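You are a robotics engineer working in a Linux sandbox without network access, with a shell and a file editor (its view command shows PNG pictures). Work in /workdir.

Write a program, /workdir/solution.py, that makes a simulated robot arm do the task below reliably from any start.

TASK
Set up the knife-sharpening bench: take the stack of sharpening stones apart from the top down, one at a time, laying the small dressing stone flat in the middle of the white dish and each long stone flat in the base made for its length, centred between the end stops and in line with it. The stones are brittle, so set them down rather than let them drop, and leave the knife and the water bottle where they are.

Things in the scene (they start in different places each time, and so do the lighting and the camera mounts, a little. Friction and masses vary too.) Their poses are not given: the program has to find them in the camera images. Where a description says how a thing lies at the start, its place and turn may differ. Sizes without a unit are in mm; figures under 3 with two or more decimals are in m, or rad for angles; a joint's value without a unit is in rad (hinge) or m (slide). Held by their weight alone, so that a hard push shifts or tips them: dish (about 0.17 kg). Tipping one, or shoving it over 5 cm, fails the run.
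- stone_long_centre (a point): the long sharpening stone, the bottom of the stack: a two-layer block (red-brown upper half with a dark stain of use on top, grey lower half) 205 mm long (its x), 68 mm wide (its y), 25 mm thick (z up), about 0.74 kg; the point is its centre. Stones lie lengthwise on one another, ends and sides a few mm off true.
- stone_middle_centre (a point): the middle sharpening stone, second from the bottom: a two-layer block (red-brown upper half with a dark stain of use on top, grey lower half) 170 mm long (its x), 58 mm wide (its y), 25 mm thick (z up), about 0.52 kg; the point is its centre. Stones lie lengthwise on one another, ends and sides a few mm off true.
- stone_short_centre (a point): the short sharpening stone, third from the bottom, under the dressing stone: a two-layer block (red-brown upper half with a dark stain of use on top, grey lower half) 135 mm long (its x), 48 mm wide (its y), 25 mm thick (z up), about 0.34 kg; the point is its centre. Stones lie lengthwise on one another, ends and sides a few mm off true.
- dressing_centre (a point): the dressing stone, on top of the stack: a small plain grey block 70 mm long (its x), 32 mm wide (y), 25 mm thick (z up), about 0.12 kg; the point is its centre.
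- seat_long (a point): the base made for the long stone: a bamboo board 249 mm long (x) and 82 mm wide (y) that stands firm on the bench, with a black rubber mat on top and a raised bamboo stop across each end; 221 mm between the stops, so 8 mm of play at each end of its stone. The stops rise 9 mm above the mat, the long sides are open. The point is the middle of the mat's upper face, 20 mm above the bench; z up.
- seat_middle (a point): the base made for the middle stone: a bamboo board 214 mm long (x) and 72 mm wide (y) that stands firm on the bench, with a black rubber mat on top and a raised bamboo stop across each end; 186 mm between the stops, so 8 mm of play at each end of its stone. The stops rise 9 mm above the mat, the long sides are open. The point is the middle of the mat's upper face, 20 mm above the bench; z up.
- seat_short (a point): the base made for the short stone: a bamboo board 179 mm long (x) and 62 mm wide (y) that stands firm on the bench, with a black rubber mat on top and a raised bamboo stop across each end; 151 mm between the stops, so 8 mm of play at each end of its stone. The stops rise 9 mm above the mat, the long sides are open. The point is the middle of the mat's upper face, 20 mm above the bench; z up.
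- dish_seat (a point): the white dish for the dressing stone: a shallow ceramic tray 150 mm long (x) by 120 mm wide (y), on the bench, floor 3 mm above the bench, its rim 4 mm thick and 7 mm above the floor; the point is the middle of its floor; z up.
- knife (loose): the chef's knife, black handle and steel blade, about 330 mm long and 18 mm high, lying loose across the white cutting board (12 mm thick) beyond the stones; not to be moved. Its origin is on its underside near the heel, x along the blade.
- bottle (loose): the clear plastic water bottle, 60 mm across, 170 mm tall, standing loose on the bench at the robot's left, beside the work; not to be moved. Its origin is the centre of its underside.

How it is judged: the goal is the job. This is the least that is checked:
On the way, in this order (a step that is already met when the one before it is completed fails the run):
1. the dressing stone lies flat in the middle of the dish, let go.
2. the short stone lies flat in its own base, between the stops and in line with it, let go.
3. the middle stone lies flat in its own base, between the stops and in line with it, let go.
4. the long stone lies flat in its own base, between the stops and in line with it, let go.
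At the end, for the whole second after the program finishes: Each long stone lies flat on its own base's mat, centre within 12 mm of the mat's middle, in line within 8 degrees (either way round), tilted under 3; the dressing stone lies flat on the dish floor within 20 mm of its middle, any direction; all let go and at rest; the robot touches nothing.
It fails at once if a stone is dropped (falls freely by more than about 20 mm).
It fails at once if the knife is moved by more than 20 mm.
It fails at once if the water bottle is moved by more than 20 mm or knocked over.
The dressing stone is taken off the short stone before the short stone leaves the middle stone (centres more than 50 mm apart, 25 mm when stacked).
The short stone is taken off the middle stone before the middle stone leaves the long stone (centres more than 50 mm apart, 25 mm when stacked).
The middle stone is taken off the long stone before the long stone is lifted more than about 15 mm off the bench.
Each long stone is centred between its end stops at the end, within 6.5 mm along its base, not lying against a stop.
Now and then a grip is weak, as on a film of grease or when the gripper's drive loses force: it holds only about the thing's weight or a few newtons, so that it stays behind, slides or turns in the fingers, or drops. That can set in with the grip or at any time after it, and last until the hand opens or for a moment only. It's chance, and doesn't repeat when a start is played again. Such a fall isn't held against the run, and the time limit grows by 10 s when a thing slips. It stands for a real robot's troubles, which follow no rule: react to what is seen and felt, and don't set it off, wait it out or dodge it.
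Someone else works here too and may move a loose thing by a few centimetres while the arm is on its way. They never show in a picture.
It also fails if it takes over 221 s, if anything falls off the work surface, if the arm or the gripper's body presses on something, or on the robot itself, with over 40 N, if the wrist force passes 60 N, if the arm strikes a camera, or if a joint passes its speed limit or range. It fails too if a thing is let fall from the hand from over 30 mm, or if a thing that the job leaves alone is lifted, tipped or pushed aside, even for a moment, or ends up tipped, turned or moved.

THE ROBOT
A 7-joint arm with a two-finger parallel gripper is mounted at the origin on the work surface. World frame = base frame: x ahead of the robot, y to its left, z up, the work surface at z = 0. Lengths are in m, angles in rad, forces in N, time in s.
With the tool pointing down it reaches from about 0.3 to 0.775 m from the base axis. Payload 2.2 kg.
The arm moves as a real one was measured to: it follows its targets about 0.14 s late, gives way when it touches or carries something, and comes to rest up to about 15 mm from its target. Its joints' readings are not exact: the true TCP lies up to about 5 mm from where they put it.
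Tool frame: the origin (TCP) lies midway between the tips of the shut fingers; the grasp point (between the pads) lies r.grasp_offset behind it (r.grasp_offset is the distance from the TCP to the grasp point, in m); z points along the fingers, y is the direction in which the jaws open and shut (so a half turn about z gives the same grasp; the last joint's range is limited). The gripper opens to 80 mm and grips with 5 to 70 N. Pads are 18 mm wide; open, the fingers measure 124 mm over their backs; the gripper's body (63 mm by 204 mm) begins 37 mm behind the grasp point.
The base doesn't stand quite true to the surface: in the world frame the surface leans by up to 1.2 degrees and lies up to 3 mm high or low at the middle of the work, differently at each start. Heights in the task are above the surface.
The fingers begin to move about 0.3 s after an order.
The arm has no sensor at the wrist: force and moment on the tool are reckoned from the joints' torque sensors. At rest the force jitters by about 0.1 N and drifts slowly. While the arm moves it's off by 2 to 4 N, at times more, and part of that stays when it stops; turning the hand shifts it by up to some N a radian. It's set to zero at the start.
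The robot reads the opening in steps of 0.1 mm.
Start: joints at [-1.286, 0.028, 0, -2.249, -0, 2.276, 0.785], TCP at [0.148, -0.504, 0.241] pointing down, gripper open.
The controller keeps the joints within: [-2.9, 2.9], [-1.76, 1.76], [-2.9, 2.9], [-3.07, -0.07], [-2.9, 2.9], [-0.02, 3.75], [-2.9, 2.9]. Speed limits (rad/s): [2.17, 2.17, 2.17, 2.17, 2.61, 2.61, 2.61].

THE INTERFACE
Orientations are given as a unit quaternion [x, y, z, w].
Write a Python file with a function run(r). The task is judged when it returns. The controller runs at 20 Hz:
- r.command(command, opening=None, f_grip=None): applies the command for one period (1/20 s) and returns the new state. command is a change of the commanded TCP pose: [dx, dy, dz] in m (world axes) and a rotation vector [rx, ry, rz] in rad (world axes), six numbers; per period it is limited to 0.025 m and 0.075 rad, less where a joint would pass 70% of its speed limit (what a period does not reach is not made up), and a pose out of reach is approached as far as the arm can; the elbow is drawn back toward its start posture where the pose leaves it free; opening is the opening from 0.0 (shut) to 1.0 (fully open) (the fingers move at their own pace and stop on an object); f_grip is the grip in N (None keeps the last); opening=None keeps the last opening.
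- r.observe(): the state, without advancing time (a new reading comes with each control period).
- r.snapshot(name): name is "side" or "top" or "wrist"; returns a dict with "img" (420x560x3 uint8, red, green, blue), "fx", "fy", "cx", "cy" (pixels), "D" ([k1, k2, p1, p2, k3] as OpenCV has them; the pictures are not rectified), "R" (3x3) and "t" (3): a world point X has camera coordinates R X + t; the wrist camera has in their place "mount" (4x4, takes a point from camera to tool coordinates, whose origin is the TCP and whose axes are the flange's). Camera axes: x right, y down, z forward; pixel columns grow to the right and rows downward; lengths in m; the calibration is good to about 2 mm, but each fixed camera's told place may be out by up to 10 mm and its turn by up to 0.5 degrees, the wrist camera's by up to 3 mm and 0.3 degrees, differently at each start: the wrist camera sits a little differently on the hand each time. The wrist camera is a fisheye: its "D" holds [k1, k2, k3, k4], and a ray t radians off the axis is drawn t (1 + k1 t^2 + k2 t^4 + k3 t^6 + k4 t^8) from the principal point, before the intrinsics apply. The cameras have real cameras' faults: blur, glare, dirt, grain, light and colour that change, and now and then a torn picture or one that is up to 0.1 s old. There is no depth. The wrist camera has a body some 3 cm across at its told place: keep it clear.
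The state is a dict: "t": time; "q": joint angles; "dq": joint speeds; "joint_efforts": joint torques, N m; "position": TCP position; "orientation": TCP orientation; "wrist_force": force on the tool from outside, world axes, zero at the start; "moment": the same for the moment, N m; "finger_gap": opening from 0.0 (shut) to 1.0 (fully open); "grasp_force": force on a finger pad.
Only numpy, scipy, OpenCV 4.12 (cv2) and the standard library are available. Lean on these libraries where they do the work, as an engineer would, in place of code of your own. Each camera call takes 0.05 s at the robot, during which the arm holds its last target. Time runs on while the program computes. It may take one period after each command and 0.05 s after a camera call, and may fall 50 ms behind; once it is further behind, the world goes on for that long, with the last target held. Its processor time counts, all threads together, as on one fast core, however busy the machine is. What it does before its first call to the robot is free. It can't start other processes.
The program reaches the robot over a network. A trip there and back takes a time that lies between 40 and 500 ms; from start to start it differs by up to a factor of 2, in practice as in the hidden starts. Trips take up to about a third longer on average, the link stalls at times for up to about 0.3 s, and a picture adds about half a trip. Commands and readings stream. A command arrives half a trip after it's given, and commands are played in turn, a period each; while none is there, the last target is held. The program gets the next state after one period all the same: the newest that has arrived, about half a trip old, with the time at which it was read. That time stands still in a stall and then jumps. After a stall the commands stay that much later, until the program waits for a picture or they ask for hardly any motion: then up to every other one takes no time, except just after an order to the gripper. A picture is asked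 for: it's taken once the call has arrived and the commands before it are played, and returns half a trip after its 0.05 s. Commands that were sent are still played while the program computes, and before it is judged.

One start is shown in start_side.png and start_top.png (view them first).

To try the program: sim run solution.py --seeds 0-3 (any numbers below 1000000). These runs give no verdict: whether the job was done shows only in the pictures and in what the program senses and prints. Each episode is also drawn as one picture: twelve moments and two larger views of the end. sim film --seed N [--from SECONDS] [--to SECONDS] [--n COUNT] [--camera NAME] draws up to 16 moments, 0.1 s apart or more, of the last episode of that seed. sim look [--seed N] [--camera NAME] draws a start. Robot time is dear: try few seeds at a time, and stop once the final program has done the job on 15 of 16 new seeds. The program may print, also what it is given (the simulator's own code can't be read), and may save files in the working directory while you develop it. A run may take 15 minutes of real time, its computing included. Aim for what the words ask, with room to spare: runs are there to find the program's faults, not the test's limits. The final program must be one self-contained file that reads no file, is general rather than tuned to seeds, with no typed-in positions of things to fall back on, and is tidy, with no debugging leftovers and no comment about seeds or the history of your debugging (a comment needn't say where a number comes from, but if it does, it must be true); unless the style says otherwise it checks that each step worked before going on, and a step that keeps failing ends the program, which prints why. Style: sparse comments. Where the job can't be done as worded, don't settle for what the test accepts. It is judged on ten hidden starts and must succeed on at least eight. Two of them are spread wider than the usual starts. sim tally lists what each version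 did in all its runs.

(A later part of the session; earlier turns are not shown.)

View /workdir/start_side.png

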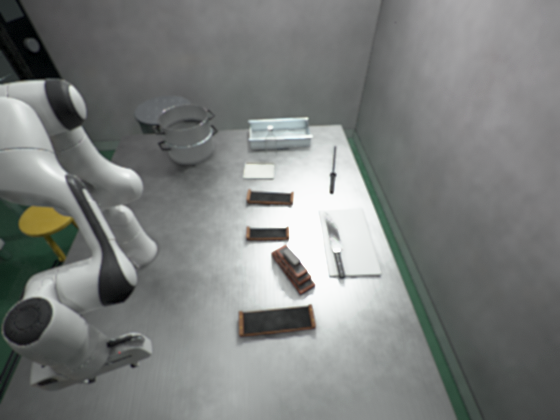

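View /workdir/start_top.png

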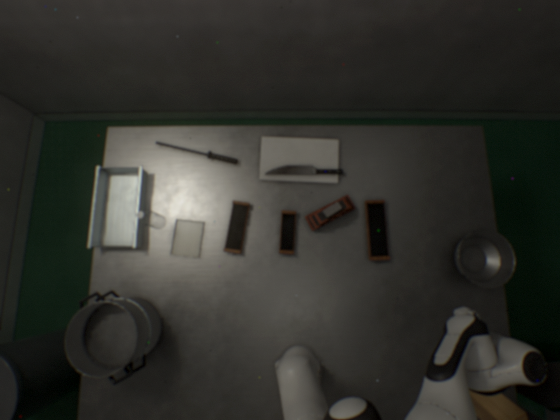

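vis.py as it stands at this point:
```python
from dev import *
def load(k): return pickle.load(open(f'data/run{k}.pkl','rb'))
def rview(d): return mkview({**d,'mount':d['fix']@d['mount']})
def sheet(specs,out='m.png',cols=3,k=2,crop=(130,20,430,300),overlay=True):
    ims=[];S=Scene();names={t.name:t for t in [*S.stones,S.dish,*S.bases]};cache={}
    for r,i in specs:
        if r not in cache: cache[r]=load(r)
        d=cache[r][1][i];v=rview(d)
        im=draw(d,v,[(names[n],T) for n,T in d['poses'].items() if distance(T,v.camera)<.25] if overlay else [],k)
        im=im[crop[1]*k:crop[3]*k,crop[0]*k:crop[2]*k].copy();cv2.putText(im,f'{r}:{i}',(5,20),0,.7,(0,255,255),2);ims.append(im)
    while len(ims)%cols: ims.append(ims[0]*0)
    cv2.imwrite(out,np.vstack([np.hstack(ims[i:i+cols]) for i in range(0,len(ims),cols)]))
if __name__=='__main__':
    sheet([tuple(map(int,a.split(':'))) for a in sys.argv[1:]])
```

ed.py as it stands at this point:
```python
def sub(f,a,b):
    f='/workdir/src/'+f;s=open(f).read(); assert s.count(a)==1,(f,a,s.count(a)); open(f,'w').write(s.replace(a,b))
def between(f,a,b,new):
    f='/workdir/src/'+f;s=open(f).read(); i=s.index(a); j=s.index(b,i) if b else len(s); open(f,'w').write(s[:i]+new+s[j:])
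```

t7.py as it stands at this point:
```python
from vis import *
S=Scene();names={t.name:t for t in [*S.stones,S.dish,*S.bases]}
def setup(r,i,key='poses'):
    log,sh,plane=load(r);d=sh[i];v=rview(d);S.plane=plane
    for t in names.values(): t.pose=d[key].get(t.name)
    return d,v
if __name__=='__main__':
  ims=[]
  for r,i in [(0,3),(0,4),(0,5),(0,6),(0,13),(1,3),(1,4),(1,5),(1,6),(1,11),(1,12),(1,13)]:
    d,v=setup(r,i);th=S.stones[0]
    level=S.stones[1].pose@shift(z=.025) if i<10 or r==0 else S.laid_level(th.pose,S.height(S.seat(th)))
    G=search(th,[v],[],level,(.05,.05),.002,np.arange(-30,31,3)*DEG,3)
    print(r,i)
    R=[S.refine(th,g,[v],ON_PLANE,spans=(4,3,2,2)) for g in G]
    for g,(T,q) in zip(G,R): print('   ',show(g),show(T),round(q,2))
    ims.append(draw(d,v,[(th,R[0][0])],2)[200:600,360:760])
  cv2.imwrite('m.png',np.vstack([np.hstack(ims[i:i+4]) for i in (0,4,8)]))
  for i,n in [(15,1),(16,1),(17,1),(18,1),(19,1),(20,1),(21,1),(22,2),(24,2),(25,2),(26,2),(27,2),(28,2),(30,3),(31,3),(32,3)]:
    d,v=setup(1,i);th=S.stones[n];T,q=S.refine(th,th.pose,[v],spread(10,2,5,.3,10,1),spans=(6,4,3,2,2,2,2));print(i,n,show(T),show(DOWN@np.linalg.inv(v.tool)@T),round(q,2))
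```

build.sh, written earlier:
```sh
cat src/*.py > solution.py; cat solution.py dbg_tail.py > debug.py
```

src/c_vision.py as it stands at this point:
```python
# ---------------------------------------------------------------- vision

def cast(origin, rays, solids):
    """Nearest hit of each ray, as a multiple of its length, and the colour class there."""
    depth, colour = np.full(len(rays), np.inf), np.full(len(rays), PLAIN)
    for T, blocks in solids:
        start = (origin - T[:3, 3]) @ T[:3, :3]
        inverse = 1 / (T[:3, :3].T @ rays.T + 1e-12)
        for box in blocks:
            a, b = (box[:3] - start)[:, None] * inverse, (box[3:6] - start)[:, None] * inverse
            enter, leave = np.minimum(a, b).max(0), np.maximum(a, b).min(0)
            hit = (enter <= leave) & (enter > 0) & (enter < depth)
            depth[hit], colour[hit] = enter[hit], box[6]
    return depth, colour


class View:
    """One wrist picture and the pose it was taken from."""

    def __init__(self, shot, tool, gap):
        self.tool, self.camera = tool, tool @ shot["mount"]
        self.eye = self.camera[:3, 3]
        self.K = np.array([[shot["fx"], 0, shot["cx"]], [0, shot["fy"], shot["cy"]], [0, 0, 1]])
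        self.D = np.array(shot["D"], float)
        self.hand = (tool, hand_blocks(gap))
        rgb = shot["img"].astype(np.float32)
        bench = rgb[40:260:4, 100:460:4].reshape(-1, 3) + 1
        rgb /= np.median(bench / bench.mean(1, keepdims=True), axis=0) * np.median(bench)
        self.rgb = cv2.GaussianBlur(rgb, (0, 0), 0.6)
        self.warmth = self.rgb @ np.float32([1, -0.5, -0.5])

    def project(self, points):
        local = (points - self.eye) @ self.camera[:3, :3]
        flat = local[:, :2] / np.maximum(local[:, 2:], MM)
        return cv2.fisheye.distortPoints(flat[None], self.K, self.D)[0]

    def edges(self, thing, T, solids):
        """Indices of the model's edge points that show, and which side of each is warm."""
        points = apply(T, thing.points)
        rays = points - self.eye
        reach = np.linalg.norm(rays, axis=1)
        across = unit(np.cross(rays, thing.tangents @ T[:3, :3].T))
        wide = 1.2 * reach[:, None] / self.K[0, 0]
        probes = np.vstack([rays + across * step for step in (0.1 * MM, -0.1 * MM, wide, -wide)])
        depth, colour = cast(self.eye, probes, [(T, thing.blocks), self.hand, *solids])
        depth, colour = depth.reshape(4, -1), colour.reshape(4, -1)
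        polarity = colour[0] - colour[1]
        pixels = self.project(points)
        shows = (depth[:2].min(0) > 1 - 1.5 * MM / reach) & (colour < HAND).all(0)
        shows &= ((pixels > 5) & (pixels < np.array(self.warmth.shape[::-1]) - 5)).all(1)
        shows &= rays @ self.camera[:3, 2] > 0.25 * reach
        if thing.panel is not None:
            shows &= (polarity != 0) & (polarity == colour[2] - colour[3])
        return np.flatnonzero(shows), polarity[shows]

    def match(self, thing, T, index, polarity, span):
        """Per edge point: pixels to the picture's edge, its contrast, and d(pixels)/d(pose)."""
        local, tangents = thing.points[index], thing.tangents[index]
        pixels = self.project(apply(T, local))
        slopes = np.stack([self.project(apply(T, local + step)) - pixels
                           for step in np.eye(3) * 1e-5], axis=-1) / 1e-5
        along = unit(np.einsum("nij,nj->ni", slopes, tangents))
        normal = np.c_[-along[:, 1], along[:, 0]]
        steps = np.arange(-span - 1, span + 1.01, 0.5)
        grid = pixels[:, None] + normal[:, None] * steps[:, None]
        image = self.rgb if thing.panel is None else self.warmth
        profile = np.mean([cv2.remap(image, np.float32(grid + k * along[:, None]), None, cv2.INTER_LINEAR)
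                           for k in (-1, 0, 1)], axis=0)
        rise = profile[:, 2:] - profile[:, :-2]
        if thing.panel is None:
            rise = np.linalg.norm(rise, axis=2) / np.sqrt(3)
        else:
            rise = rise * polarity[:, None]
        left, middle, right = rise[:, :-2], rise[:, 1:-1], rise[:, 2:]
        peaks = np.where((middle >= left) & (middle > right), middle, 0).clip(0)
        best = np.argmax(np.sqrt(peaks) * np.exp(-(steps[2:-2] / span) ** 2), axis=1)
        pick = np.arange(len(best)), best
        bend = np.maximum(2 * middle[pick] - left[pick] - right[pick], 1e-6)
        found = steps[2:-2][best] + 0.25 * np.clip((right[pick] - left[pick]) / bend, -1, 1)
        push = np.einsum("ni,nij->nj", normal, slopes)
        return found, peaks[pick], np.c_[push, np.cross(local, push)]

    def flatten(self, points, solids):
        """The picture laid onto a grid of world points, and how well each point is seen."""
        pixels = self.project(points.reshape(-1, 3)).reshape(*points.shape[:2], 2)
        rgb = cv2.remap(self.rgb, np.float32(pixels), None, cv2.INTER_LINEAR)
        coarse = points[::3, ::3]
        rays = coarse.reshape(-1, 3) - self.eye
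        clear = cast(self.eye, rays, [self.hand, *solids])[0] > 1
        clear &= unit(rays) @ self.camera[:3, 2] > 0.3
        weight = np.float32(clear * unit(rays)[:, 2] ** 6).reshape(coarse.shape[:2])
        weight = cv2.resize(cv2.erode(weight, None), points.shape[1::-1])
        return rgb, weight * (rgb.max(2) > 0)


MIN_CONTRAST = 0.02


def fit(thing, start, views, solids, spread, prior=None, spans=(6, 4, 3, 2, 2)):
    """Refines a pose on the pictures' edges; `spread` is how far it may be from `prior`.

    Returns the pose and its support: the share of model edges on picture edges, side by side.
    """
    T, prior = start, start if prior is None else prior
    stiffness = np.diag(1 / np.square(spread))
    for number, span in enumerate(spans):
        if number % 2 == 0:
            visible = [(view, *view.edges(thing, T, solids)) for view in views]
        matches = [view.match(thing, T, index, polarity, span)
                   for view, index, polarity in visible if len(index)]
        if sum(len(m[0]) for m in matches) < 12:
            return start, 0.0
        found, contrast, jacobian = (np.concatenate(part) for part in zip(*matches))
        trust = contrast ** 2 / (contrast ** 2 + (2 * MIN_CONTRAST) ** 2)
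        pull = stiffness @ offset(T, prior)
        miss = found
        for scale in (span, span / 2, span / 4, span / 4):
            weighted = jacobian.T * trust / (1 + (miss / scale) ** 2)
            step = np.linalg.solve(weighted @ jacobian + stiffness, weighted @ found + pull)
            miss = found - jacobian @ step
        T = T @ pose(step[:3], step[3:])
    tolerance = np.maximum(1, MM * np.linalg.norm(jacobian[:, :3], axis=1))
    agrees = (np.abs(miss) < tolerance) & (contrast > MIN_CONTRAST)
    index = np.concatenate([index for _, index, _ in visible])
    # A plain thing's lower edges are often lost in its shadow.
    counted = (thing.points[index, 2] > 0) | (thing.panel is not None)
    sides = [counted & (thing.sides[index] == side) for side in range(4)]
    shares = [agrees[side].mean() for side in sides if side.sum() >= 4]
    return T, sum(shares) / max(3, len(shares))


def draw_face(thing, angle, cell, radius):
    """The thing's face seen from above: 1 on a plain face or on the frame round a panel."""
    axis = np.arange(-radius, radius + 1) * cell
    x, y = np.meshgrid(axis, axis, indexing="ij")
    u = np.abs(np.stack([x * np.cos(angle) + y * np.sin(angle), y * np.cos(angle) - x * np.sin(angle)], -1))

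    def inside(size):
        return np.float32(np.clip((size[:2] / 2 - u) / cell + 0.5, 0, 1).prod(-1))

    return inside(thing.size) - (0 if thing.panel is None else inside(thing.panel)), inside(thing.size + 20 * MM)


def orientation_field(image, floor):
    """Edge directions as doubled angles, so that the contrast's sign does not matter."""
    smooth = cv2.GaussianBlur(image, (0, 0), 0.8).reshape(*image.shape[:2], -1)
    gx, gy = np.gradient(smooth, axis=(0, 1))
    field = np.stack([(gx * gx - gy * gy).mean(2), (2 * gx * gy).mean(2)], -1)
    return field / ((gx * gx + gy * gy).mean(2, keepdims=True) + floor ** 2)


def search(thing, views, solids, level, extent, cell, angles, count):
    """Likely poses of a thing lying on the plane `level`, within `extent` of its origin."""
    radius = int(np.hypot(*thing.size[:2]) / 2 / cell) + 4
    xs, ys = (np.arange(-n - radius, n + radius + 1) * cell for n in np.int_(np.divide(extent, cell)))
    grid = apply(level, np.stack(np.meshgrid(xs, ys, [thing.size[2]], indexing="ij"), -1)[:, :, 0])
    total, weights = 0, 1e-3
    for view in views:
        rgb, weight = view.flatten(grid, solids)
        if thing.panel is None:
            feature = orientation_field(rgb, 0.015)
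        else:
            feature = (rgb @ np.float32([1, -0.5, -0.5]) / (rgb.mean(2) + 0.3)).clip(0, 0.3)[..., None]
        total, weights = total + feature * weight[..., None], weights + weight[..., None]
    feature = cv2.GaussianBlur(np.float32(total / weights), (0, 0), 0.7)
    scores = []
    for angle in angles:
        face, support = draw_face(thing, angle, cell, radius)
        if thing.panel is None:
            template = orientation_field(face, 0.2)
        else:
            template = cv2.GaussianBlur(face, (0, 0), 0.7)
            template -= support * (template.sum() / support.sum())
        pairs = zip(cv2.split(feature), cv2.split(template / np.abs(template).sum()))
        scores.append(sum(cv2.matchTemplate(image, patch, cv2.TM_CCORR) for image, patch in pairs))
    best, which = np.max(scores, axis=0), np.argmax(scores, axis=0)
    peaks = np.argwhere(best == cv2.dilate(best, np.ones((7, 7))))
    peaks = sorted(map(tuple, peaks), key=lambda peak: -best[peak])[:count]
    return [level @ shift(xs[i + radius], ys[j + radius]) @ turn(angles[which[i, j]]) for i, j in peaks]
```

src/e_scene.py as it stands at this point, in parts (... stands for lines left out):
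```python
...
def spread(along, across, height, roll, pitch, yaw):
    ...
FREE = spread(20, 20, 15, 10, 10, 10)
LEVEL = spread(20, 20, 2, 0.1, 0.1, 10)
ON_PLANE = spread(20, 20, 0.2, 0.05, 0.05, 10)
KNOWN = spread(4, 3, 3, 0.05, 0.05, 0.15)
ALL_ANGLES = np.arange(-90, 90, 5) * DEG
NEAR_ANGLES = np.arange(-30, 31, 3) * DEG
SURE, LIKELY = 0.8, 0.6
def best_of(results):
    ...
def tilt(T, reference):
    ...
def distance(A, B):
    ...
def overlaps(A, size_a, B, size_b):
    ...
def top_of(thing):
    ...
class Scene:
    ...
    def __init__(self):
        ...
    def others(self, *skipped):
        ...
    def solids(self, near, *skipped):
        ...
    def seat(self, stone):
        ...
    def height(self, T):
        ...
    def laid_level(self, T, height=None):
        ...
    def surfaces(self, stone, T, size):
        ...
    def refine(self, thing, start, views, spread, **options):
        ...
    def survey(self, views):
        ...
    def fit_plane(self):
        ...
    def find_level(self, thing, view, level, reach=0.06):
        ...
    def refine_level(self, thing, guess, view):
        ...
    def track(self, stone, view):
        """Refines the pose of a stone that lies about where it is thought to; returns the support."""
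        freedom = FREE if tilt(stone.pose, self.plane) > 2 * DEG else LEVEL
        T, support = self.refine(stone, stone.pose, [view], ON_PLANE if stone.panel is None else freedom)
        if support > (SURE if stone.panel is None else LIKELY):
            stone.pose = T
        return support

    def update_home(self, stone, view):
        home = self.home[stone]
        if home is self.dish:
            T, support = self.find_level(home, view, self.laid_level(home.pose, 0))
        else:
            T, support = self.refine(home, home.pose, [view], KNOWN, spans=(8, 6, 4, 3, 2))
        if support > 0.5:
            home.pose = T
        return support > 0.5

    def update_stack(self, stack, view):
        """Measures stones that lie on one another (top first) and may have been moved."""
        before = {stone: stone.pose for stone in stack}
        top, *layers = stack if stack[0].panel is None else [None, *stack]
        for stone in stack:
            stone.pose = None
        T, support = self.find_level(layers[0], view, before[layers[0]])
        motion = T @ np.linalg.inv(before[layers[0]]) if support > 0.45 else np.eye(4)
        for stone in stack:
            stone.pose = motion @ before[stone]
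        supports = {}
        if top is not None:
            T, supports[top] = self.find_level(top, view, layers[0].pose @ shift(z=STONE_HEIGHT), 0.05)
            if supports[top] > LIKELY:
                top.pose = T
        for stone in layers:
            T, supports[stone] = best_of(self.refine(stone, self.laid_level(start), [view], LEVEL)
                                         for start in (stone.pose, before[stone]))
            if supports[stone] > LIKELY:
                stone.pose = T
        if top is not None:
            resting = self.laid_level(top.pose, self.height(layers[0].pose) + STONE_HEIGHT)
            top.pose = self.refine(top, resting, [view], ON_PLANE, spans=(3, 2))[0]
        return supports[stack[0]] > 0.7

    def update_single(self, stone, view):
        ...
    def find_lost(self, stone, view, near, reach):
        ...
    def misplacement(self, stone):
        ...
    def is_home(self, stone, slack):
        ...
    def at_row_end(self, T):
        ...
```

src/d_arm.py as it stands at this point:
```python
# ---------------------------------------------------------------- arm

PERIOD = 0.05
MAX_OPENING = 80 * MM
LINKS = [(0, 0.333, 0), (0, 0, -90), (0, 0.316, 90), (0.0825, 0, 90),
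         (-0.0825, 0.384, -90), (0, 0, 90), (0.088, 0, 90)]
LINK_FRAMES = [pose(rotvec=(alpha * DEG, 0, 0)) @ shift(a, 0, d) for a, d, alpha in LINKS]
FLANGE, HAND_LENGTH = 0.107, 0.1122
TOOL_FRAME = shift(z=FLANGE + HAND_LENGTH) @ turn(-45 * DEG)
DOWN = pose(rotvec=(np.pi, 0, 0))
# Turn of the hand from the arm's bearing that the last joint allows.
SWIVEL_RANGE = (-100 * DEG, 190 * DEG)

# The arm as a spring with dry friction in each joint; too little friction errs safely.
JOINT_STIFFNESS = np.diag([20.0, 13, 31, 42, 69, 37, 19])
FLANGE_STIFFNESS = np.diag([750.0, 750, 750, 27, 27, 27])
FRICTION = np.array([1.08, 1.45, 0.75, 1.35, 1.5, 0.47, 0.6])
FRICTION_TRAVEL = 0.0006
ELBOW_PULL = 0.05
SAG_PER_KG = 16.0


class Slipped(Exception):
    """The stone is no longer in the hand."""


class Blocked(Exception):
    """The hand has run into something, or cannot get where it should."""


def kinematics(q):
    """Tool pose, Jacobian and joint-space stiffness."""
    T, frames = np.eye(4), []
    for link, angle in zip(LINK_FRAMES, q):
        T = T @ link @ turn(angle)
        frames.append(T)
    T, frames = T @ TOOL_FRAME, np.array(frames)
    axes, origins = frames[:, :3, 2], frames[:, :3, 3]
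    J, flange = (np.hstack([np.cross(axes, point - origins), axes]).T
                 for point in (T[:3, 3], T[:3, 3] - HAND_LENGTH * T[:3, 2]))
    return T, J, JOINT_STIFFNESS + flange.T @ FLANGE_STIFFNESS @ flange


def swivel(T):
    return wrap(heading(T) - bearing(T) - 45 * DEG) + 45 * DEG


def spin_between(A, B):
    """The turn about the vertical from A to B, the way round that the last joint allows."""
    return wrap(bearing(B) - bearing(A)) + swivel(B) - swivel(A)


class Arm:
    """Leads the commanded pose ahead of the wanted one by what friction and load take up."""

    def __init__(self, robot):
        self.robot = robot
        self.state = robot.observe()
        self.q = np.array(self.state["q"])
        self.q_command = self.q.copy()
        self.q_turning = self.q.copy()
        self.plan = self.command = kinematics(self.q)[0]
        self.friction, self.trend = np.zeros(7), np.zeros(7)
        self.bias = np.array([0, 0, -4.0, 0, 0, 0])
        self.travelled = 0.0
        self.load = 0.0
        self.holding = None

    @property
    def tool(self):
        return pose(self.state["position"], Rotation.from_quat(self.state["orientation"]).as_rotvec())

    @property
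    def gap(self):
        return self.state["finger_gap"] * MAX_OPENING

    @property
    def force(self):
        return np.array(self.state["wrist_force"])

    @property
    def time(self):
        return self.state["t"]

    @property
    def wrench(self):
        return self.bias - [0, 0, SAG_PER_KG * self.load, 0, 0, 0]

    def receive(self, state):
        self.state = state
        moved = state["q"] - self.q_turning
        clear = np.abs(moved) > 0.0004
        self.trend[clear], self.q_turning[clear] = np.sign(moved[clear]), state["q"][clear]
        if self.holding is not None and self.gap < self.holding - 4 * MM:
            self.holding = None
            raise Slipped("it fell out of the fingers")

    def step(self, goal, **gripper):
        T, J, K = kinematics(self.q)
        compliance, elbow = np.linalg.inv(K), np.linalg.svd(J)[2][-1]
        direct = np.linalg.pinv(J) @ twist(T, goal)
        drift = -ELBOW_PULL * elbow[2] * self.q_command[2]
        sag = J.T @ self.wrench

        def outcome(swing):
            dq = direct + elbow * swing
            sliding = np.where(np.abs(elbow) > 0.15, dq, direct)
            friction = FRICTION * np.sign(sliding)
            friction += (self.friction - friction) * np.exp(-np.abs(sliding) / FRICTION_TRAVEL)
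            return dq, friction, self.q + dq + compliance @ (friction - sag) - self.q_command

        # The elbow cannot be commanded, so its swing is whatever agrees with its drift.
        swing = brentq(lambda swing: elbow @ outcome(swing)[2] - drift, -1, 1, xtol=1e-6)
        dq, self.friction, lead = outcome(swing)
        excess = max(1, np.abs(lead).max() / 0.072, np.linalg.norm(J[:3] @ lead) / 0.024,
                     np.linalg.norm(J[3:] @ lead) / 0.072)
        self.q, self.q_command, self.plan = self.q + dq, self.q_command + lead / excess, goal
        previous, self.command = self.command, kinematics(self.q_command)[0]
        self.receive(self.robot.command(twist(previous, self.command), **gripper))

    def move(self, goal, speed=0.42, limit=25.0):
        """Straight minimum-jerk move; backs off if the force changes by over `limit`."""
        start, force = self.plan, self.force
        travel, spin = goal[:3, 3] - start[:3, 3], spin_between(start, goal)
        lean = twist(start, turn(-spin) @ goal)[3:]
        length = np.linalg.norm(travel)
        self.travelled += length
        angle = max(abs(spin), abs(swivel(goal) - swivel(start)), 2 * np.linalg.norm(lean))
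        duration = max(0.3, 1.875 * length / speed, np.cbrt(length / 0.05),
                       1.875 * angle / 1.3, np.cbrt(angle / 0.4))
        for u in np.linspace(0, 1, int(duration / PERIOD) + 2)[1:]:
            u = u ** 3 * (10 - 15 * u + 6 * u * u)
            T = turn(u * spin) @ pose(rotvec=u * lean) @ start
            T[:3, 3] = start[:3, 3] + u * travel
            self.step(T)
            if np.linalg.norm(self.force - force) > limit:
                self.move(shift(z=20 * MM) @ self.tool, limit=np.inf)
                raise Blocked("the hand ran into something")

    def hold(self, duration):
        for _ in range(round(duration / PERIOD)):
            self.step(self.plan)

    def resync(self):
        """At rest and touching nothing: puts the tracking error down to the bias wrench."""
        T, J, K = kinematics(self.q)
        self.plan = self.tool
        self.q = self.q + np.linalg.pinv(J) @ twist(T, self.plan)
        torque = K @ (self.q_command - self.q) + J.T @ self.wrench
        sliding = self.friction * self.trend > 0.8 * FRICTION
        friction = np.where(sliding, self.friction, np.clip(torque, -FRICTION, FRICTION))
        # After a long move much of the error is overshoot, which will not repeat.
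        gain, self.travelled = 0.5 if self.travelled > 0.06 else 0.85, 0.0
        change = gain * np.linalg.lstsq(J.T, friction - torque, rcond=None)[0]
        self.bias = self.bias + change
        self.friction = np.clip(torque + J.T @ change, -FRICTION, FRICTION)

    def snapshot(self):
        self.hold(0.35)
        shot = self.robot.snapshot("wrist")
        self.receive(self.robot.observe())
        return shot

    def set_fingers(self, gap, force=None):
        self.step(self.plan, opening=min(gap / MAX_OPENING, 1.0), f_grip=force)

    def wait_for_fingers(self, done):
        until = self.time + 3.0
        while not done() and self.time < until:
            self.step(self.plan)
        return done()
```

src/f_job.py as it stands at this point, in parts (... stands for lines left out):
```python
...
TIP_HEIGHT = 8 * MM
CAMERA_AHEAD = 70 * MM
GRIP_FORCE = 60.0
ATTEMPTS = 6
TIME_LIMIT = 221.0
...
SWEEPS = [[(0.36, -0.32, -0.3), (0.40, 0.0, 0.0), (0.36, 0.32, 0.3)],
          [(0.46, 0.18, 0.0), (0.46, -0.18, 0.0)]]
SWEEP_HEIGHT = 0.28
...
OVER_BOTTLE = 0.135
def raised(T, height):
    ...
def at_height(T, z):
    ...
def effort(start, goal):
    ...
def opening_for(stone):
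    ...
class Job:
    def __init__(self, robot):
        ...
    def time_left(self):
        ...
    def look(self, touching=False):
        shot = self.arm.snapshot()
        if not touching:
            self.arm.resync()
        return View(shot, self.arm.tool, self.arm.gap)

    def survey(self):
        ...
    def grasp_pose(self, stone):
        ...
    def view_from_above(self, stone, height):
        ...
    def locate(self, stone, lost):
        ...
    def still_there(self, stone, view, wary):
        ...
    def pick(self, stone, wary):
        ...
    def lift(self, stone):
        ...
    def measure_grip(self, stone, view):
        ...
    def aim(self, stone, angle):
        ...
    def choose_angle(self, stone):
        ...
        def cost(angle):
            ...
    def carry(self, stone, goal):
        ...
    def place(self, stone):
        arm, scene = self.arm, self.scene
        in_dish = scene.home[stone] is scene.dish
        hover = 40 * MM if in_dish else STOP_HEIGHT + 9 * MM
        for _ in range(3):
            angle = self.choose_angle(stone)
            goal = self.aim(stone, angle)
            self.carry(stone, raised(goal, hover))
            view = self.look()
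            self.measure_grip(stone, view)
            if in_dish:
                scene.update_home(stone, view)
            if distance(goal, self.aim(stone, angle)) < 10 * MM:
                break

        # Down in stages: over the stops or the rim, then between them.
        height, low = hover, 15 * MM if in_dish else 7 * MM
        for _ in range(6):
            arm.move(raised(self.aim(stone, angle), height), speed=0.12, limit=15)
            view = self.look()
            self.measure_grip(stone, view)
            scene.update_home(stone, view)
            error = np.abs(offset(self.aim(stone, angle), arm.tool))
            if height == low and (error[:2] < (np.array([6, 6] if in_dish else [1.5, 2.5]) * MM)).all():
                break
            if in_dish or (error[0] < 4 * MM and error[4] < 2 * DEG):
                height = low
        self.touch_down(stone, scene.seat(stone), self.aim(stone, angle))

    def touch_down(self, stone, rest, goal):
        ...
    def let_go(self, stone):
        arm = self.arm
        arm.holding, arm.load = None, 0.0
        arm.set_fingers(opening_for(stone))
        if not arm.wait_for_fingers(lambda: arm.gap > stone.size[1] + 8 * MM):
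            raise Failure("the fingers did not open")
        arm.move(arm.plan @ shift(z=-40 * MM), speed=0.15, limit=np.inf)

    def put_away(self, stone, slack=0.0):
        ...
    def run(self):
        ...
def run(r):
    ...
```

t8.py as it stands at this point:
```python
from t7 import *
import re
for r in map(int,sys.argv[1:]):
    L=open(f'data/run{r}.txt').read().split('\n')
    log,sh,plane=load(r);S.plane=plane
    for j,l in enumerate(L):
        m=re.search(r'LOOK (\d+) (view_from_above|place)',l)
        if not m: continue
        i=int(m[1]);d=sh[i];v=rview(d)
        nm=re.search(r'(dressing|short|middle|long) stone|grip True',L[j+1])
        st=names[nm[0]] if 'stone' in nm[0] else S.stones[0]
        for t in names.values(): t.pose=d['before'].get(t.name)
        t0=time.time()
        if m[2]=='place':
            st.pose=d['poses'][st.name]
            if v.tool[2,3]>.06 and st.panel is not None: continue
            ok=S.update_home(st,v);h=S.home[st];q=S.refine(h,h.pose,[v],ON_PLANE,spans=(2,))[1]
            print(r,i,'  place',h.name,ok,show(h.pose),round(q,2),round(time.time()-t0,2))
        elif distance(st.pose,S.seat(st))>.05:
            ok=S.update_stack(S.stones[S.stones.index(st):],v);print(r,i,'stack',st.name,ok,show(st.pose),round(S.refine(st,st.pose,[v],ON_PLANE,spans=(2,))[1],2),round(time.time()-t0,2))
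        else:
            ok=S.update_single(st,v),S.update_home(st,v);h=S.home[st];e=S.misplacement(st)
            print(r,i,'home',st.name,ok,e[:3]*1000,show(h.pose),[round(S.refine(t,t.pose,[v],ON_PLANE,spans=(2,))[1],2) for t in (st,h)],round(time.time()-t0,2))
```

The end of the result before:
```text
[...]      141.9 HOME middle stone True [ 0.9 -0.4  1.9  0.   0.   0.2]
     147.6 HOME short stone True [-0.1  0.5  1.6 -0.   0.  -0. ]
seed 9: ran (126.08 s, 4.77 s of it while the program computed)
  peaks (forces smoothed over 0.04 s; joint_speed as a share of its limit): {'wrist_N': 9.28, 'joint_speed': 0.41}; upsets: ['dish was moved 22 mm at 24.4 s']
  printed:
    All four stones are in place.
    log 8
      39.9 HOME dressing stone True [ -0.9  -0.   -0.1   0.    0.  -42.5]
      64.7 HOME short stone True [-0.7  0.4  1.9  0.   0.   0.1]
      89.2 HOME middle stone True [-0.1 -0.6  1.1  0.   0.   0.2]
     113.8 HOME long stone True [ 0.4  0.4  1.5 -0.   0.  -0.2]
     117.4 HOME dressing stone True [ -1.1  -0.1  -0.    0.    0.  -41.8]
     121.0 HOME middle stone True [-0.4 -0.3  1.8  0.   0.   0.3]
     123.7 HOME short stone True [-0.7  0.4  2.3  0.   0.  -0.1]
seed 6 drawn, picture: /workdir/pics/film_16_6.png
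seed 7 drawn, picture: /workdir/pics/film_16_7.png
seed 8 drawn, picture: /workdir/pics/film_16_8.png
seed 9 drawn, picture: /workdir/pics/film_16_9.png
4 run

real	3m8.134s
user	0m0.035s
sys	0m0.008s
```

```bash
cd /workdir; awk '$1>111' data/run11.txt | cut -c1-165 | grep -v "fit measure"; python3 - <<'E'
from vis import *
L=[l for l in open('data/run11.txt') if ' LOOK' in l]
k=[i for i,l in enumerate(L) if float(l.split()[0])>114][:6]
sheet([(11,i) for i in k],cols=3,k=2,crop=(130,20,430,300))
E
```

View /workdir/m.png

```text
   dressing stone[509.1 -28.1  73.    0.8  -0.1  39.2] 
   short stone[508.9 -27.8  48.    0.8  -0.1  39.2] 
   middle stone[508.7 -27.4  23.    0.8  -0.1  39.2] 
   long stone[508.5 -27.1  -2.    0.8  -0.1  39.2] 
   dish[565.3 172.2   0.1   0.8   0.2  13.6] 
   short base[ 544.6 -392.9   -7.6    0.8    0.4    1.9] 
   middle base[479.7 348.7   4.    0.7   0.5  -4.8] 
   long base[ 546.8 -214.4   -5.1    0.8    0.3    8.8]
 111.4 LOOK 39 view_from_above tool [ 482.1 -229.6   86.3   -0.     0.     8.6] err [ 2.  -1.1 -1.4 -0.   0.  -0.3] F [-1.2  0.6  0.4] bias [-0.2  1.3 -1.6] gap 80.0
 111.4     fit track long stone [ 547.8 -216.2   15.     0.8    0.3    8.9] d [-1.1  0.8  0.3 -0.  -0.   0. ] 1.00
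 111.4     fit update_home long base [ 547.5 -212.7   -6.6    0.8    0.3    8.9] d [-1.2  4.5 -1.4  0.  -0.   0. ] 0.50
 111.4 HOME long stone True [-0.3 -3.3  1.7 -0.  -0.   0. ]
 115.0 LOOK 40 view_from_above tool [ 473.9 -400.4  134.    -0.7    0.2    1.7] err [-0.4 -1.6 -1.  -0.7  0.2 -0. ] F [-2.4  1.6 -1.3] bias [ 1.2  0.6 -2.3] gap 80.0
 115.0     fit track short stone [ 544.4 -395.4   12.1    0.8    0.4    1.9] d [ 0.3  0.5  0.2 -0.   0.   0.1] 1.00
 115.0     fit update_home short base [ 552.3 -390.8  -28.     0.8    0.4    1.9] d [  8.1   4.8 -18.3  -0.   -0.    0. ] 0.84
 115.0 HOME short stone False [-8.4 -3.8 20.2  0.   0.  -0. ]
 118.6 LOOK 41 pick tool [ 545.3 -396.8   44.     0.6    0.4    1.9] err [ 0.7 -0.3 -1.1 -0.1 -0.   0. ] F [-2.6  0.6  0.6] bias [ 1.1  0.8 -3. ] gap 78.0 gf 0
 118.6     fit track short stone [ 545.5 -396.8   12.5    0.7    0.4    1.8] d [ 1.1 -1.4  0.4 -0.  -0.  -0.1] 1.00
 120.6 LOOK 42 pick tool [ 545.7 -397.3   20.6    0.8    0.4    1.8] err [ 0.1  0.3  0.   0.  -0.   0. ] F [-2.5  1.3 -0.2] bias [ 1.4  0.8 -3.5] gap 78.0 gf 0
 120.6     fit track short stone [ 545.9 -396.8   12.6    0.7    0.4    1.8] d [ 0.3 -0.   0.1 -0.  -0.   0. ] 1.00
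 123.6 LOOK 43 lift tool [ 545.6 -397.6   40.7    0.8    0.4    1.9] err [0.  0.  0.2 0.1 0.  0.1] F [-1.2  0.8 -3.8] bias [ 1.4  0.8 -3.5] gap 47.3 gf 60
 123.6   grip True [ 0.   0.8 -7.9 -0.   0.1 -0.1] to seat [-7.3 -4.9 40.9  0.1  0.1 -0.1]
 125.3 LOOK 44 place tool [ 551.3 -391.3   41.2    0.5    0.5    2.1] err [-1.2  0.6  0.4 -0.2  0.2  0.1] F [-2.4 -0.4 -2.4] bias [ 1.7  0.5 -3.3] gap 47.3 gf 60
 125.3   grip True [-0.1  0.9 -8.3 -0.   0.1  0.1] to seat [-1.6  1.3 40.9 -0.2  0.2  0.3]
 127.2 LOOK 45 place tool [ 552.2 -391.2   20.4    0.7    0.4    1.8] err [-0.4  0.7  2.1 -0.1  0.1  0. ] F [-3.   1.2 -1.8] bias [-0.1  1.9 -2.9] gap 47.3 gf 60
 127.2   grip True [-0.3  0.8 -7.5 -0.   0.1  0.3] to seat [-0.8  0.9 20.9 -0.1  0.1  0.2]
 127.2     fit update_home short base [ 548.3 -388.7  -26.4    0.8    0.4    1.9] d [-4.   2.2  1.5 -0.  -0.   0. ] 0.67
 129.0 LOOK 46 place tool [ 552.5 -391.2   19.8    0.7    0.1    1.7] err [ 3.7 -1.4 11.7 -0.  -0.2  0.1] F [-4.   3.1  6.8] bias [-0.8  3.  -1.2] gap 47.3 gf 60
 129.0   grip True [-0.6  0.8 -7.4 -0.   0.1  0.4] to seat [ 3.3 -1.3 18.9 -0.  -0.2  0.2]
 129.0     fit update_home short base [ 548.2 -388.5  -26.5    0.8    0.4    1.9] d [-0.1  0.2 -0.   0.  -0.   0. ] 0.67
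 130.8 LOOK 47 place tool [ 551.7 -391.1   15.2    0.4   -0.2    1.6] err [ 2.7 -1.5  7.3 -0.3 -0.6  0.1] F [-1.8  2.3  6.7] bias [2.9 1.  7.3] gap 47.3 gf 60
 130.8   grip True [ 0.3  0.8 -3.  -0.   0.1  0.4] to seat [ 3.5 -1.4 18.7 -0.3 -0.6  0.1]
 130.8     fit update_home short base [ 548.4 -388.8  -25.3    0.8    0.4    2. ] d [ 0.2 -0.3  1.2 -0.  -0.   0. ] 0.63
 132.6 LOOK 48 place tool [ 550.2 -391.2   11.1    0.5   -0.1    1.5] err [ 1.9 -1.3  6.4 -0.3 -0.4 -0. ] F [-1.7  2.3 10.7] bias [ 3.   0.8 12.3] gap 47.3 gf 65
 132.6   grip True [ 1.7  0.8  1.1 -0.   0.1  0.4] to seat [ 3.2 -1.3 17.5 -0.3 -0.4 -0. ]
 132.6     fit update_home short base [ 547.6 -389.1  -23.6    0.7    0.4    2. ] d [-0.8 -0.3  1.7 -0.   0.  -0. ] 0.72
 134.2 LOOK 49 place tool [ 550.2 -391.2   10.9    0.5   -0.1    1.5] err [ 4.2 -1.   8.6 -0.3 -0.4 -0. ] F [-3.4  3.6 15.2] bias [-4.9  6.5 18.4] gap 47.3 gf 66
 134.2   grip True [ 1.7  0.8  1.1 -0.   0.1  0.4] to seat [ 4.  -1.  15.6 -0.3 -0.4 -0. ]
 134.2     fit update_home short base [ 548.3 -389.   -23.8    0.7    0.4    2. ] d [ 0.7  0.  -0.2 -0.   0.   0. ] 0.59
 135.9 LOOK 50 place tool [ 550.1 -391.2   10.8    0.5   -0.1    1.5] err [ 3.4 -1.1  8.7 -0.3 -0.4 -0. ] F [-4.7  4.6 20. ] bias [-2.1  5.7 24.4] gap 47.3 gf 67
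 135.9   grip True [ 1.7  0.8  1.1 -0.   0.1  0.4] to seat [ 3.2 -1.  15.8 -0.3 -0.4 -0. ]
 135.9     fit update_home short base [ 547.2 -389.1  -23.6    0.7    0.4    2. ] d [-1.1  0.   0.2 -0.   0.  -0. ] 0.74
 138.2 LOOK 51 touch_down tool [ 550.5 -391.6   10.4    0.5   -0.1    1.5] err [ 4.8 -1.5 19.1 -0.3 -0.4 -0. ] F [-6.1  7.4 30.4] bias [-2.1  6.6 30.9] gap 47.3 gf 7
 146.5 LOOK 52 view_from_above tool [ 477.3 -394.3   93.2    1.6    2.     1.6] err [ -4.8  -0.5 -41.8   1.5   2.1  -0.3] F [-0.6  0.4 -0.4] bias [-2.1  6.6 30.9] ga
 146.5     fit track short stone [ 551.4 -390.6   10.9    0.8    0.4    2. ] d [-0.7  0.2 14.6  0.   0.   0. ] 1.00
 146.5     fit update_home short base [ 550.4 -386.2  -38.5    0.7    0.4    2. ] d [  3.4   2.5 -14.9  -0.   -0.   -0. ] 0.97
 146.5 HOME short stone False [ 0.5 -3.7 29.5  0.   0.   0. ]
 149.8 LOOK 53 pick tool [ 548.9 -390.7   23.     1.3    1.2    2.2] err [ -2.7   1.1 -20.9   0.5   0.8   0.2] F [-1.3  0.2  1.4] bias [-0.4  3.7 13.6] gap 78.0 gf 0
 149.8     fit track short stone [ 552.6 -391.8   12.8    0.8    0.4    1.9] d [ 1.1 -1.2  1.9 -0.  -0.  -0.1] 1.00
 151.4 LOOK 54 pick tool [ 550.8 -391.8   11.4    1.     0.9    2. ] err [-1.9  0.9 -9.4  0.2  0.5  0.2] F [-2.5  0.3  0.5] bias [0.7 2.9 4.8] gap 78.0 gf 0
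 151.4     fit track short stone [ 552.7 -391.8   13.     0.7    0.4    1.8] d [ 0.1  0.   0.1 -0.  -0.  -0.1] 1.00
 154.3 LOOK 55 lift tool [ 551.2 -392.3   31.1    1.     0.9    2. ] err [-1.4  0.3 -9.7  0.3  0.5  0.1] F [-1.7  0.1 -2.6] bias [0.7 2.9 4.8] gap 47.3 gf 60
 154.3   grip True [ 1.4  0.8  0.9 -0.  -0.4 -0.2] to seat [ 1.5 -4.4 50.5  0.3  0.1 -0.1]
 156.0 LOOK 56 place tool [ 548.4 -388.8   29.     0.7    1.     2.2] err [-0.8 -1.5 -2.1 -0.1  0.2  0.1] F [-2.4  1.  -3.8] bias [ 2.2  1.6 -2. ] gap 47.3 gf 60
 156.0   grip True [ 1.4  0.8  0.9 -0.  -0.4 -0.2] to seat [-1.1 -0.8 48.4 -0.1  0.2  0. ]
 157.9 LOOK 57 place tool [ 547.3 -387.2   11.8    0.6    0.9    2.2] err [-1.9  0.1 13.2 -0.1  0.1  0. ] F [-4.   2.8  4.4] bias [ 2.8  0.3 -3.6] gap 47.3 gf 60
 157.9   grip True [ 1.4  0.7  1.2 -0.  -0.4 -0.1] to seat [-2.   0.5 31.5 -0.1  0.1  0.2]
 157.9     fit update_home short base [ 548.8 -389.2  -25.4    0.7    0.4    2. ] d [-1.8 -2.7 13.1  0.  -0.  -0. ] 0.40
 159.8 LOOK 58 place tool [ 547.2 -387.1   11.5    0.7    0.9    2.2] err [-1.9  0.1 24.2 -0.1  0.1  0.2] F [-8.6  5.6 17.9] bias [-1.   2.9  6.8] gap 47.3 gf 60
 159.8   grip True [ 1.4  0.7  1.3 -0.  -0.4 -0. ] to seat [-2.1  0.6 31.2 -0.1  0.1  0.2]
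 159.8     fit update_home short base [ 550.  -386.   -32.5    0.7    0.4    2. ] d [-0.4  0.3  6.  -0.  -0.   0. ] 0.52
 161.7 LOOK 59 place tool [ 547.1 -387.1   11.3    0.7    0.9    2.2] err [-1.6 -0.1 18.1 -0.1  0.1  0.2] F [-12.1   7.4  27. ] bias [-6.3  6.7 25.9] gap 47.3 gf 60
 161.7   grip True [ 1.4  0.7  1.  -0.  -0.4  0.1] to seat [-1.9  0.3 24.9 -0.1  0.1  0.3]
 161.7     fit update_home short base [ 550.  -386.   -32.5    0.7    0.4    2. ] d [-0.  0. -0. -0.  0.  0.] 0.49
 163.6 LOOK 60 place tool [ 547.1 -387.    11.1    0.7    0.9    2.2] err [-1.8 -0.  17.7 -0.1  0.2  0.3] F [-15.9  10.1  36.5] bias [-9.5  8.8 40.3] gap 47.3 gf 60
 163.6   grip True [ 1.4  0.7  1.1 -0.  -0.4  0.2] to seat [-1.9  0.4 24.7 -0.1  0.2  0.3]
 163.6     fit update_home short base [ 549.8 -385.9  -32.6    0.7    0.4    2. ] d [-0.2  0.1 -0.1 -0.   0.   0. ] 0.48
 165.4 LOOK 61 place tool [ 547.  -387.    11.     0.7    0.9    2.1] err [-1.8  0.  17.5 -0.1  0.2  0.3] F [-19.8  12.7  46. ] bias [-13.1  10.6  54.5] gap 47.3 gf 
 165.4   grip True [ 1.4  0.7  1.1 -0.  -0.4  0.2] to seat [-2.   0.4 24.6 -0.   0.2  0.3]
 165.4     fit update_home short base [ 549.9 -385.9  -32.9    0.7    0.4    2. ] d [-0.1  0.1 -0.4 -0.   0.   0. ] 0.50
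```

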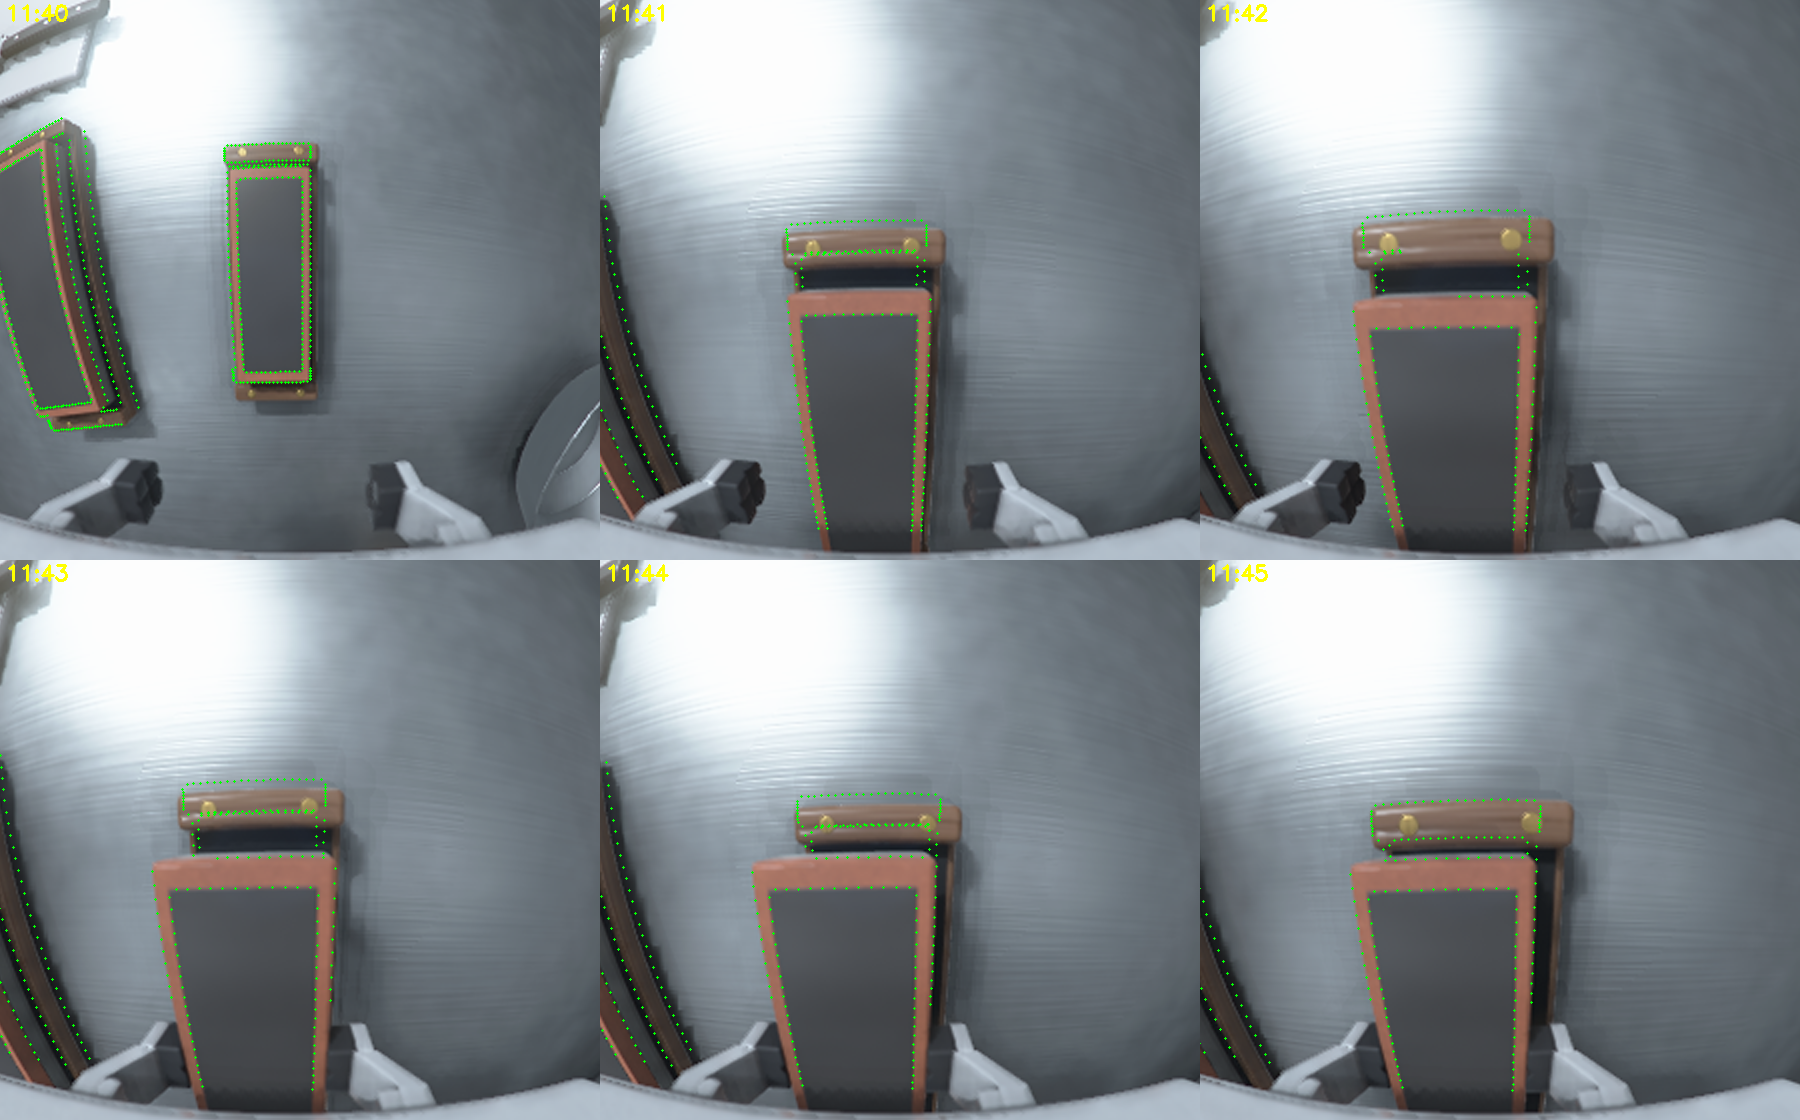

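```bash
cd /workdir; python3 - <<'E'
from ed import *
sub('c_vision.py','np.argmax(np.sqrt(peaks) * np.exp(-(steps[2:-2] / span) ** 2), axis=1)','np.argmax(peaks / (peaks + 0.06) * np.exp(-(steps[2:-2] / span) ** 2), axis=1)')
between('e_scene.py','    def update_home','    def update_stack','''    def update_home(self, stone, view):
        home = self.home[stone]
        if home is self.dish:
            T, support = self.find_level(home, view, self.laid_level(home.pose, 0))
        else:
            # A base stands firm: a fit far from its known place has caught the stone's edges.
            results = [self.refine(home, home.pose, [view], KNOWN, spans=spans)
                       for spans in ((3, 2, 2), (8, 5, 3, 2))]
            T, support = best_of((T, support - 20 * np.linalg.norm(offset(home.pose, T)[:3]))
                                 for T, support in results
                                 if distance(T, home.pose) < 10 * MM and abs(self.height(T)) < 8 * MM)
        if support > 0.5:
            home.pose = T
        return support > 0.5

''')
sub('d_arm.py','''    def receive(self''','''    @property
    def lag(self):
        return self.state["position"][2] - self.plan[2, 3]

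    @property
    def pressing(self):
        """Whether the hand, at rest, is being held up by something."""
        return self.lag > 2 * MM and self.force[2] + 9.81 * self.load > 4

    def receive(self''')
sub('d_arm.py','self.bias = np.array([0, 0, -4.0, 0, 0, 0])','self.bias = USUAL_BIAS.copy()')
sub('d_arm.py','SAG_PER_KG = 16.0\n','SAG_PER_KG = 16.0\nUSUAL_BIAS, BIAS_RANGE = np.array([0, 0, -4.0, 0, 0, 0]), np.array([8.0, 8, 7, 4, 4, 2])\n')
sub('d_arm.py','''        change = gain * np.linalg.lstsq(J.T, friction - torque, rcond=None)[0]
        self.bias = self.bias + change
        self.friction = np.clip(torque + J.T @ change, -FRICTION, FRICTION)
''','''        bias = self.bias + gain * np.linalg.lstsq(J.T, friction - torque, rcond=None)[0]
        bias = np.clip(bias, USUAL_BIAS - BIAS_RANGE, USUAL_BIAS + BIAS_RANGE)
        self.friction = np.clip(torque + J.T @ (bias - self.bias), -FRICTION, FRICTION)
        self.bias = bias
''')
between('d_arm.py','    def move(self','        travel, spin','''    def move(self, goal, speed=0.42, limit=28.0):
        """Straight minimum-jerk move; backs off if the force grows by `limit` or passes 32 N."""
        start, force = self.plan, self.force
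        ceiling = np.inf if np.isinf(limit) else max(32, np.linalg.norm(force) + 2)
''')
sub('d_arm.py','if np.linalg.norm(self.force - force) > limit:','if np.linalg.norm(self.force - force) > limit or np.linalg.norm(self.force) > ceiling:')
sub('f_job.py','''        if not touching:
''','''        if not (touching or self.arm.pressing):
''')
sub('f_job.py','''            self.measure_grip(stone, view)
            scene.update_home(stone, view)
            error =''','''            self.measure_grip(stone, view)
            scene.update_home(stone, view)
            if arm.pressing:
                height, low = hover, low + arm.lag
                hover = max(hover, low)
                continue
            error =''')
sub('f_job.py','''        self.touch_down(stone, scene.seat(stone), self.aim(stone, angle))''','''        self.touch_down(stone, scene.seat(stone), at_height(self.aim(stone, angle), arm.tool[2, 3] - closest))''')
E
sed -n '/def place/,/def let_go/p' src/f_job.py
```

```text
    def place(self, stone):
        arm, scene = self.arm, self.scene
        in_dish = scene.home[stone] is scene.dish
        hover = 40 * MM if in_dish else STOP_HEIGHT + 9 * MM
        for _ in range(3):
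            angle = self.choose_angle(stone)
            goal = self.aim(stone, angle)
            self.carry(stone, raised(goal, hover))
            view = self.look()
            self.measure_grip(stone, view)
            if in_dish:
                scene.update_home(stone, view)
            if distance(goal, self.aim(stone, angle)) < 10 * MM:
                break

        # Down in stages: over the stops or the rim, then between them.
        height, low = hover, 15 * MM if in_dish else 7 * MM
        for _ in range(6):
            arm.move(raised(self.aim(stone, angle), height), speed=0.12, limit=15)
            view = self.look()
            self.measure_grip(stone, view)
            scene.update_home(stone, view)
            if arm.pressing:
                height, low = hover, low + arm.lag
                hover = max(hover, low)
                continue
            error = np.abs(offset(self.aim(stone, angle), arm.tool))
            if height == low and (error[:2] < (np.array([6, 6] if in_dish else [1.5, 2.5]) * MM)).all():
                break
            if in_dish or (error[0] < 4 * MM and error[4] < 2 * DEG):
                height = low
        self.touch_down(stone, scene.seat(stone), at_height(self.aim(stone, angle), arm.tool[2, 3] - closest))

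    def touch_down(self, stone, rest, goal):
        """Lowers the stone, past `goal` if need be, until it is borne; only then lets go."""
        arm, force = self.arm, self.arm.force[2]
        for depth in np.arange(4, 45, 4) * MM:
            arm.move(raised(goal, -depth), speed=0.035)
            view = self.look(touching=True)
            lag, push = arm.tool[2, 3] - arm.plan[2, 3], arm.force[2] - force
            stone.pose = arm.tool @ self.grip
            if (lag > 2.5 * MM and push > 2) or push > 12:
                break
            # In a weak grip the fingers slide on down a stone that has already landed.
            if depth > 6 * MM and stone.panel is not None and self.measure_grip(stone, view):
                if offset(rest, stone.pose)[2] < 3 * MM:
                    break
        else:
            raise Failure(f"the {stone.name} found nothing to rest on")
        stone.pose = self.scene.laid_level(stone.pose, self.scene.height(rest))
        self.let_go(stone)

    def let_go(self, stone):
```

```bash
cd /workdir; python3 - <<'E'
from ed import *
between('f_job.py','        # Down in stages','    def touch_down','''        # Down in stages: over the stops or the rim, then between them.
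        low, tolerance = (15 * MM, 6 * MM) if in_dish else (7 * MM, np.array([1.5, 2.5]) * MM)
        height, early = hover, 0.0
        for _ in range(6):
            arm.move(raised(self.aim(stone, angle), early + height), speed=0.12, limit=15)
            view = self.look()
            self.measure_grip(stone, view)
            scene.update_home(stone, view)
            error = np.abs(offset(self.aim(stone, angle), arm.tool))
            if arm.pressing:
                early = arm.tool[2, 3] - self.aim(stone, angle)[2, 3]
            if (height == low or arm.pressing) and (error[:2] < tolerance).all():
                break
            if in_dish or arm.pressing or (error[0] < 4 * MM and error[4] < 2 * DEG):
                height = low
        self.touch_down(stone, scene.seat(stone), raised(self.aim(stone, angle), early))

''')
sub('f_job.py','''            lag, push = arm.tool[2, 3] - arm.plan[2, 3], arm.force[2] - force
            stone.pose = arm.tool @ self.grip
            if (lag > 2.5 * MM and push > 2) or push > 12:
''','''            stone.pose, push = arm.tool @ self.grip, arm.force[2] - force
            if (arm.lag > 2.5 * MM and (push > 2 or arm.pressing)) or push > 12:
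''')
sub('f_job.py','''        if not arm.wait_for_fingers(lambda: arm.gap > stone.size[1] + 8 * MM):
''','''        arm.wait_for_fingers(lambda: arm.gap > stone.size[1] + 8 * MM)
        if arm.gap < stone.size[1] + MM:
''')
E
sh build.sh; cat > t8.py <<'E'
from t7 import *
import re
for r in map(int,sys.argv[1:]):
    L=open(f'data/run{r}.txt').read().split('\n')
    log,sh,plane=load(r);S.plane=plane;out=[]
    for j,l in enumerate(L):
        m=re.search(r'LOOK (\d+) (view_from_above|place)',l)
        if not m or (r==11 and int(m[1])>40): continue
        i=int(m[1]);d=sh[i];v=rview(d)
        nm=re.search(r'(dressing|short|middle|long) stone|grip True',L[j+1])
        st=names[nm[0]] if 'stone' in nm[0] else S.stones[0]
        if 'find short' in L[j+1] and 'find dressing' in L[j+2]: st=S.stones[0]
        if 'loose' in L[j+1]: continue
        for t in names.values(): t.pose=d['before'].get(t.name)
        h=S.home[st];sup=lambda t:float(round(S.refine(t,t.pose,[v],ON_PLANE,spans=(2,))[1],2))
        if m[2]=='place':
            st.pose=d['poses'][st.name]
            if st.panel is not None and not any('update_home' in x for x in L[j+1:j+5]): continue
            ok=S.update_home(st,v);kind='place';q=[sup(h)];chg=offset(d['poses'][h.name],h.pose)[:3]*1000
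        elif distance(st.pose,S.seat(st))>.05:
            ok=S.update_stack(S.stones[S.stones.index(st):],v);kind='stack';q=[sup(st)];chg=offset(d['poses'][st.name],st.pose)[:3]*1000
        else:
            ok=S.update_single(st,v) and S.update_home(st,v);kind='home';q=[sup(st),sup(h)];chg=S.misplacement(st)[:3]*1000
        lim=(7 if st.panel is None else 2.5)
        if not ok or min(q)<.75 or abs(chg).max()>lim: print(r,i,kind,st.name,bool(ok),q,chg)
        out.append(ok)
    print('run',r,len(out))
E
export OMP_NUM_THREADS=1; (python3 t8.py 4 5 & python3 t8.py 6 7 & python3 t8.py 8 9 & python3 t8.py 10 11; wait)
```

```text
4 7 place dressing stone True [0.69] [ 5.15  0.04 -0.  ]
run 4 22
run 5 22
run 8 22
9 8 place dressing stone True [0.74] [-0. -0.  0.]
run 9 23
10 38 place long stone False [0.32] [-0. -0.  0.]
run 10 22
run 11 19
6 21 home dressing stone True [0.73, 0.88] [-3.41 -1.17  5.94]
6 41 home middle stone True [1.0, 0.83] [-3.25 -1.47  1.56]
6 60 home dressing stone False [0.73, 0.83] [-1.58 -1.2   0.02]
run 6 30
7 27 home short stone True [1.0, 0.98] [-2.61  1.14  1.59]
7 40 home middle stone True [1.0, 0.88] [-2.77 -0.28  1.  ]
7 47 place long stone True [0.67] [0.   0.   0.01]
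7 48 place long stone True [0.67] [-0.01  0.01 -0.01]
7 55 home short stone True [1.0, 0.99] [-2.56  1.13  1.52]
run 7 31
```

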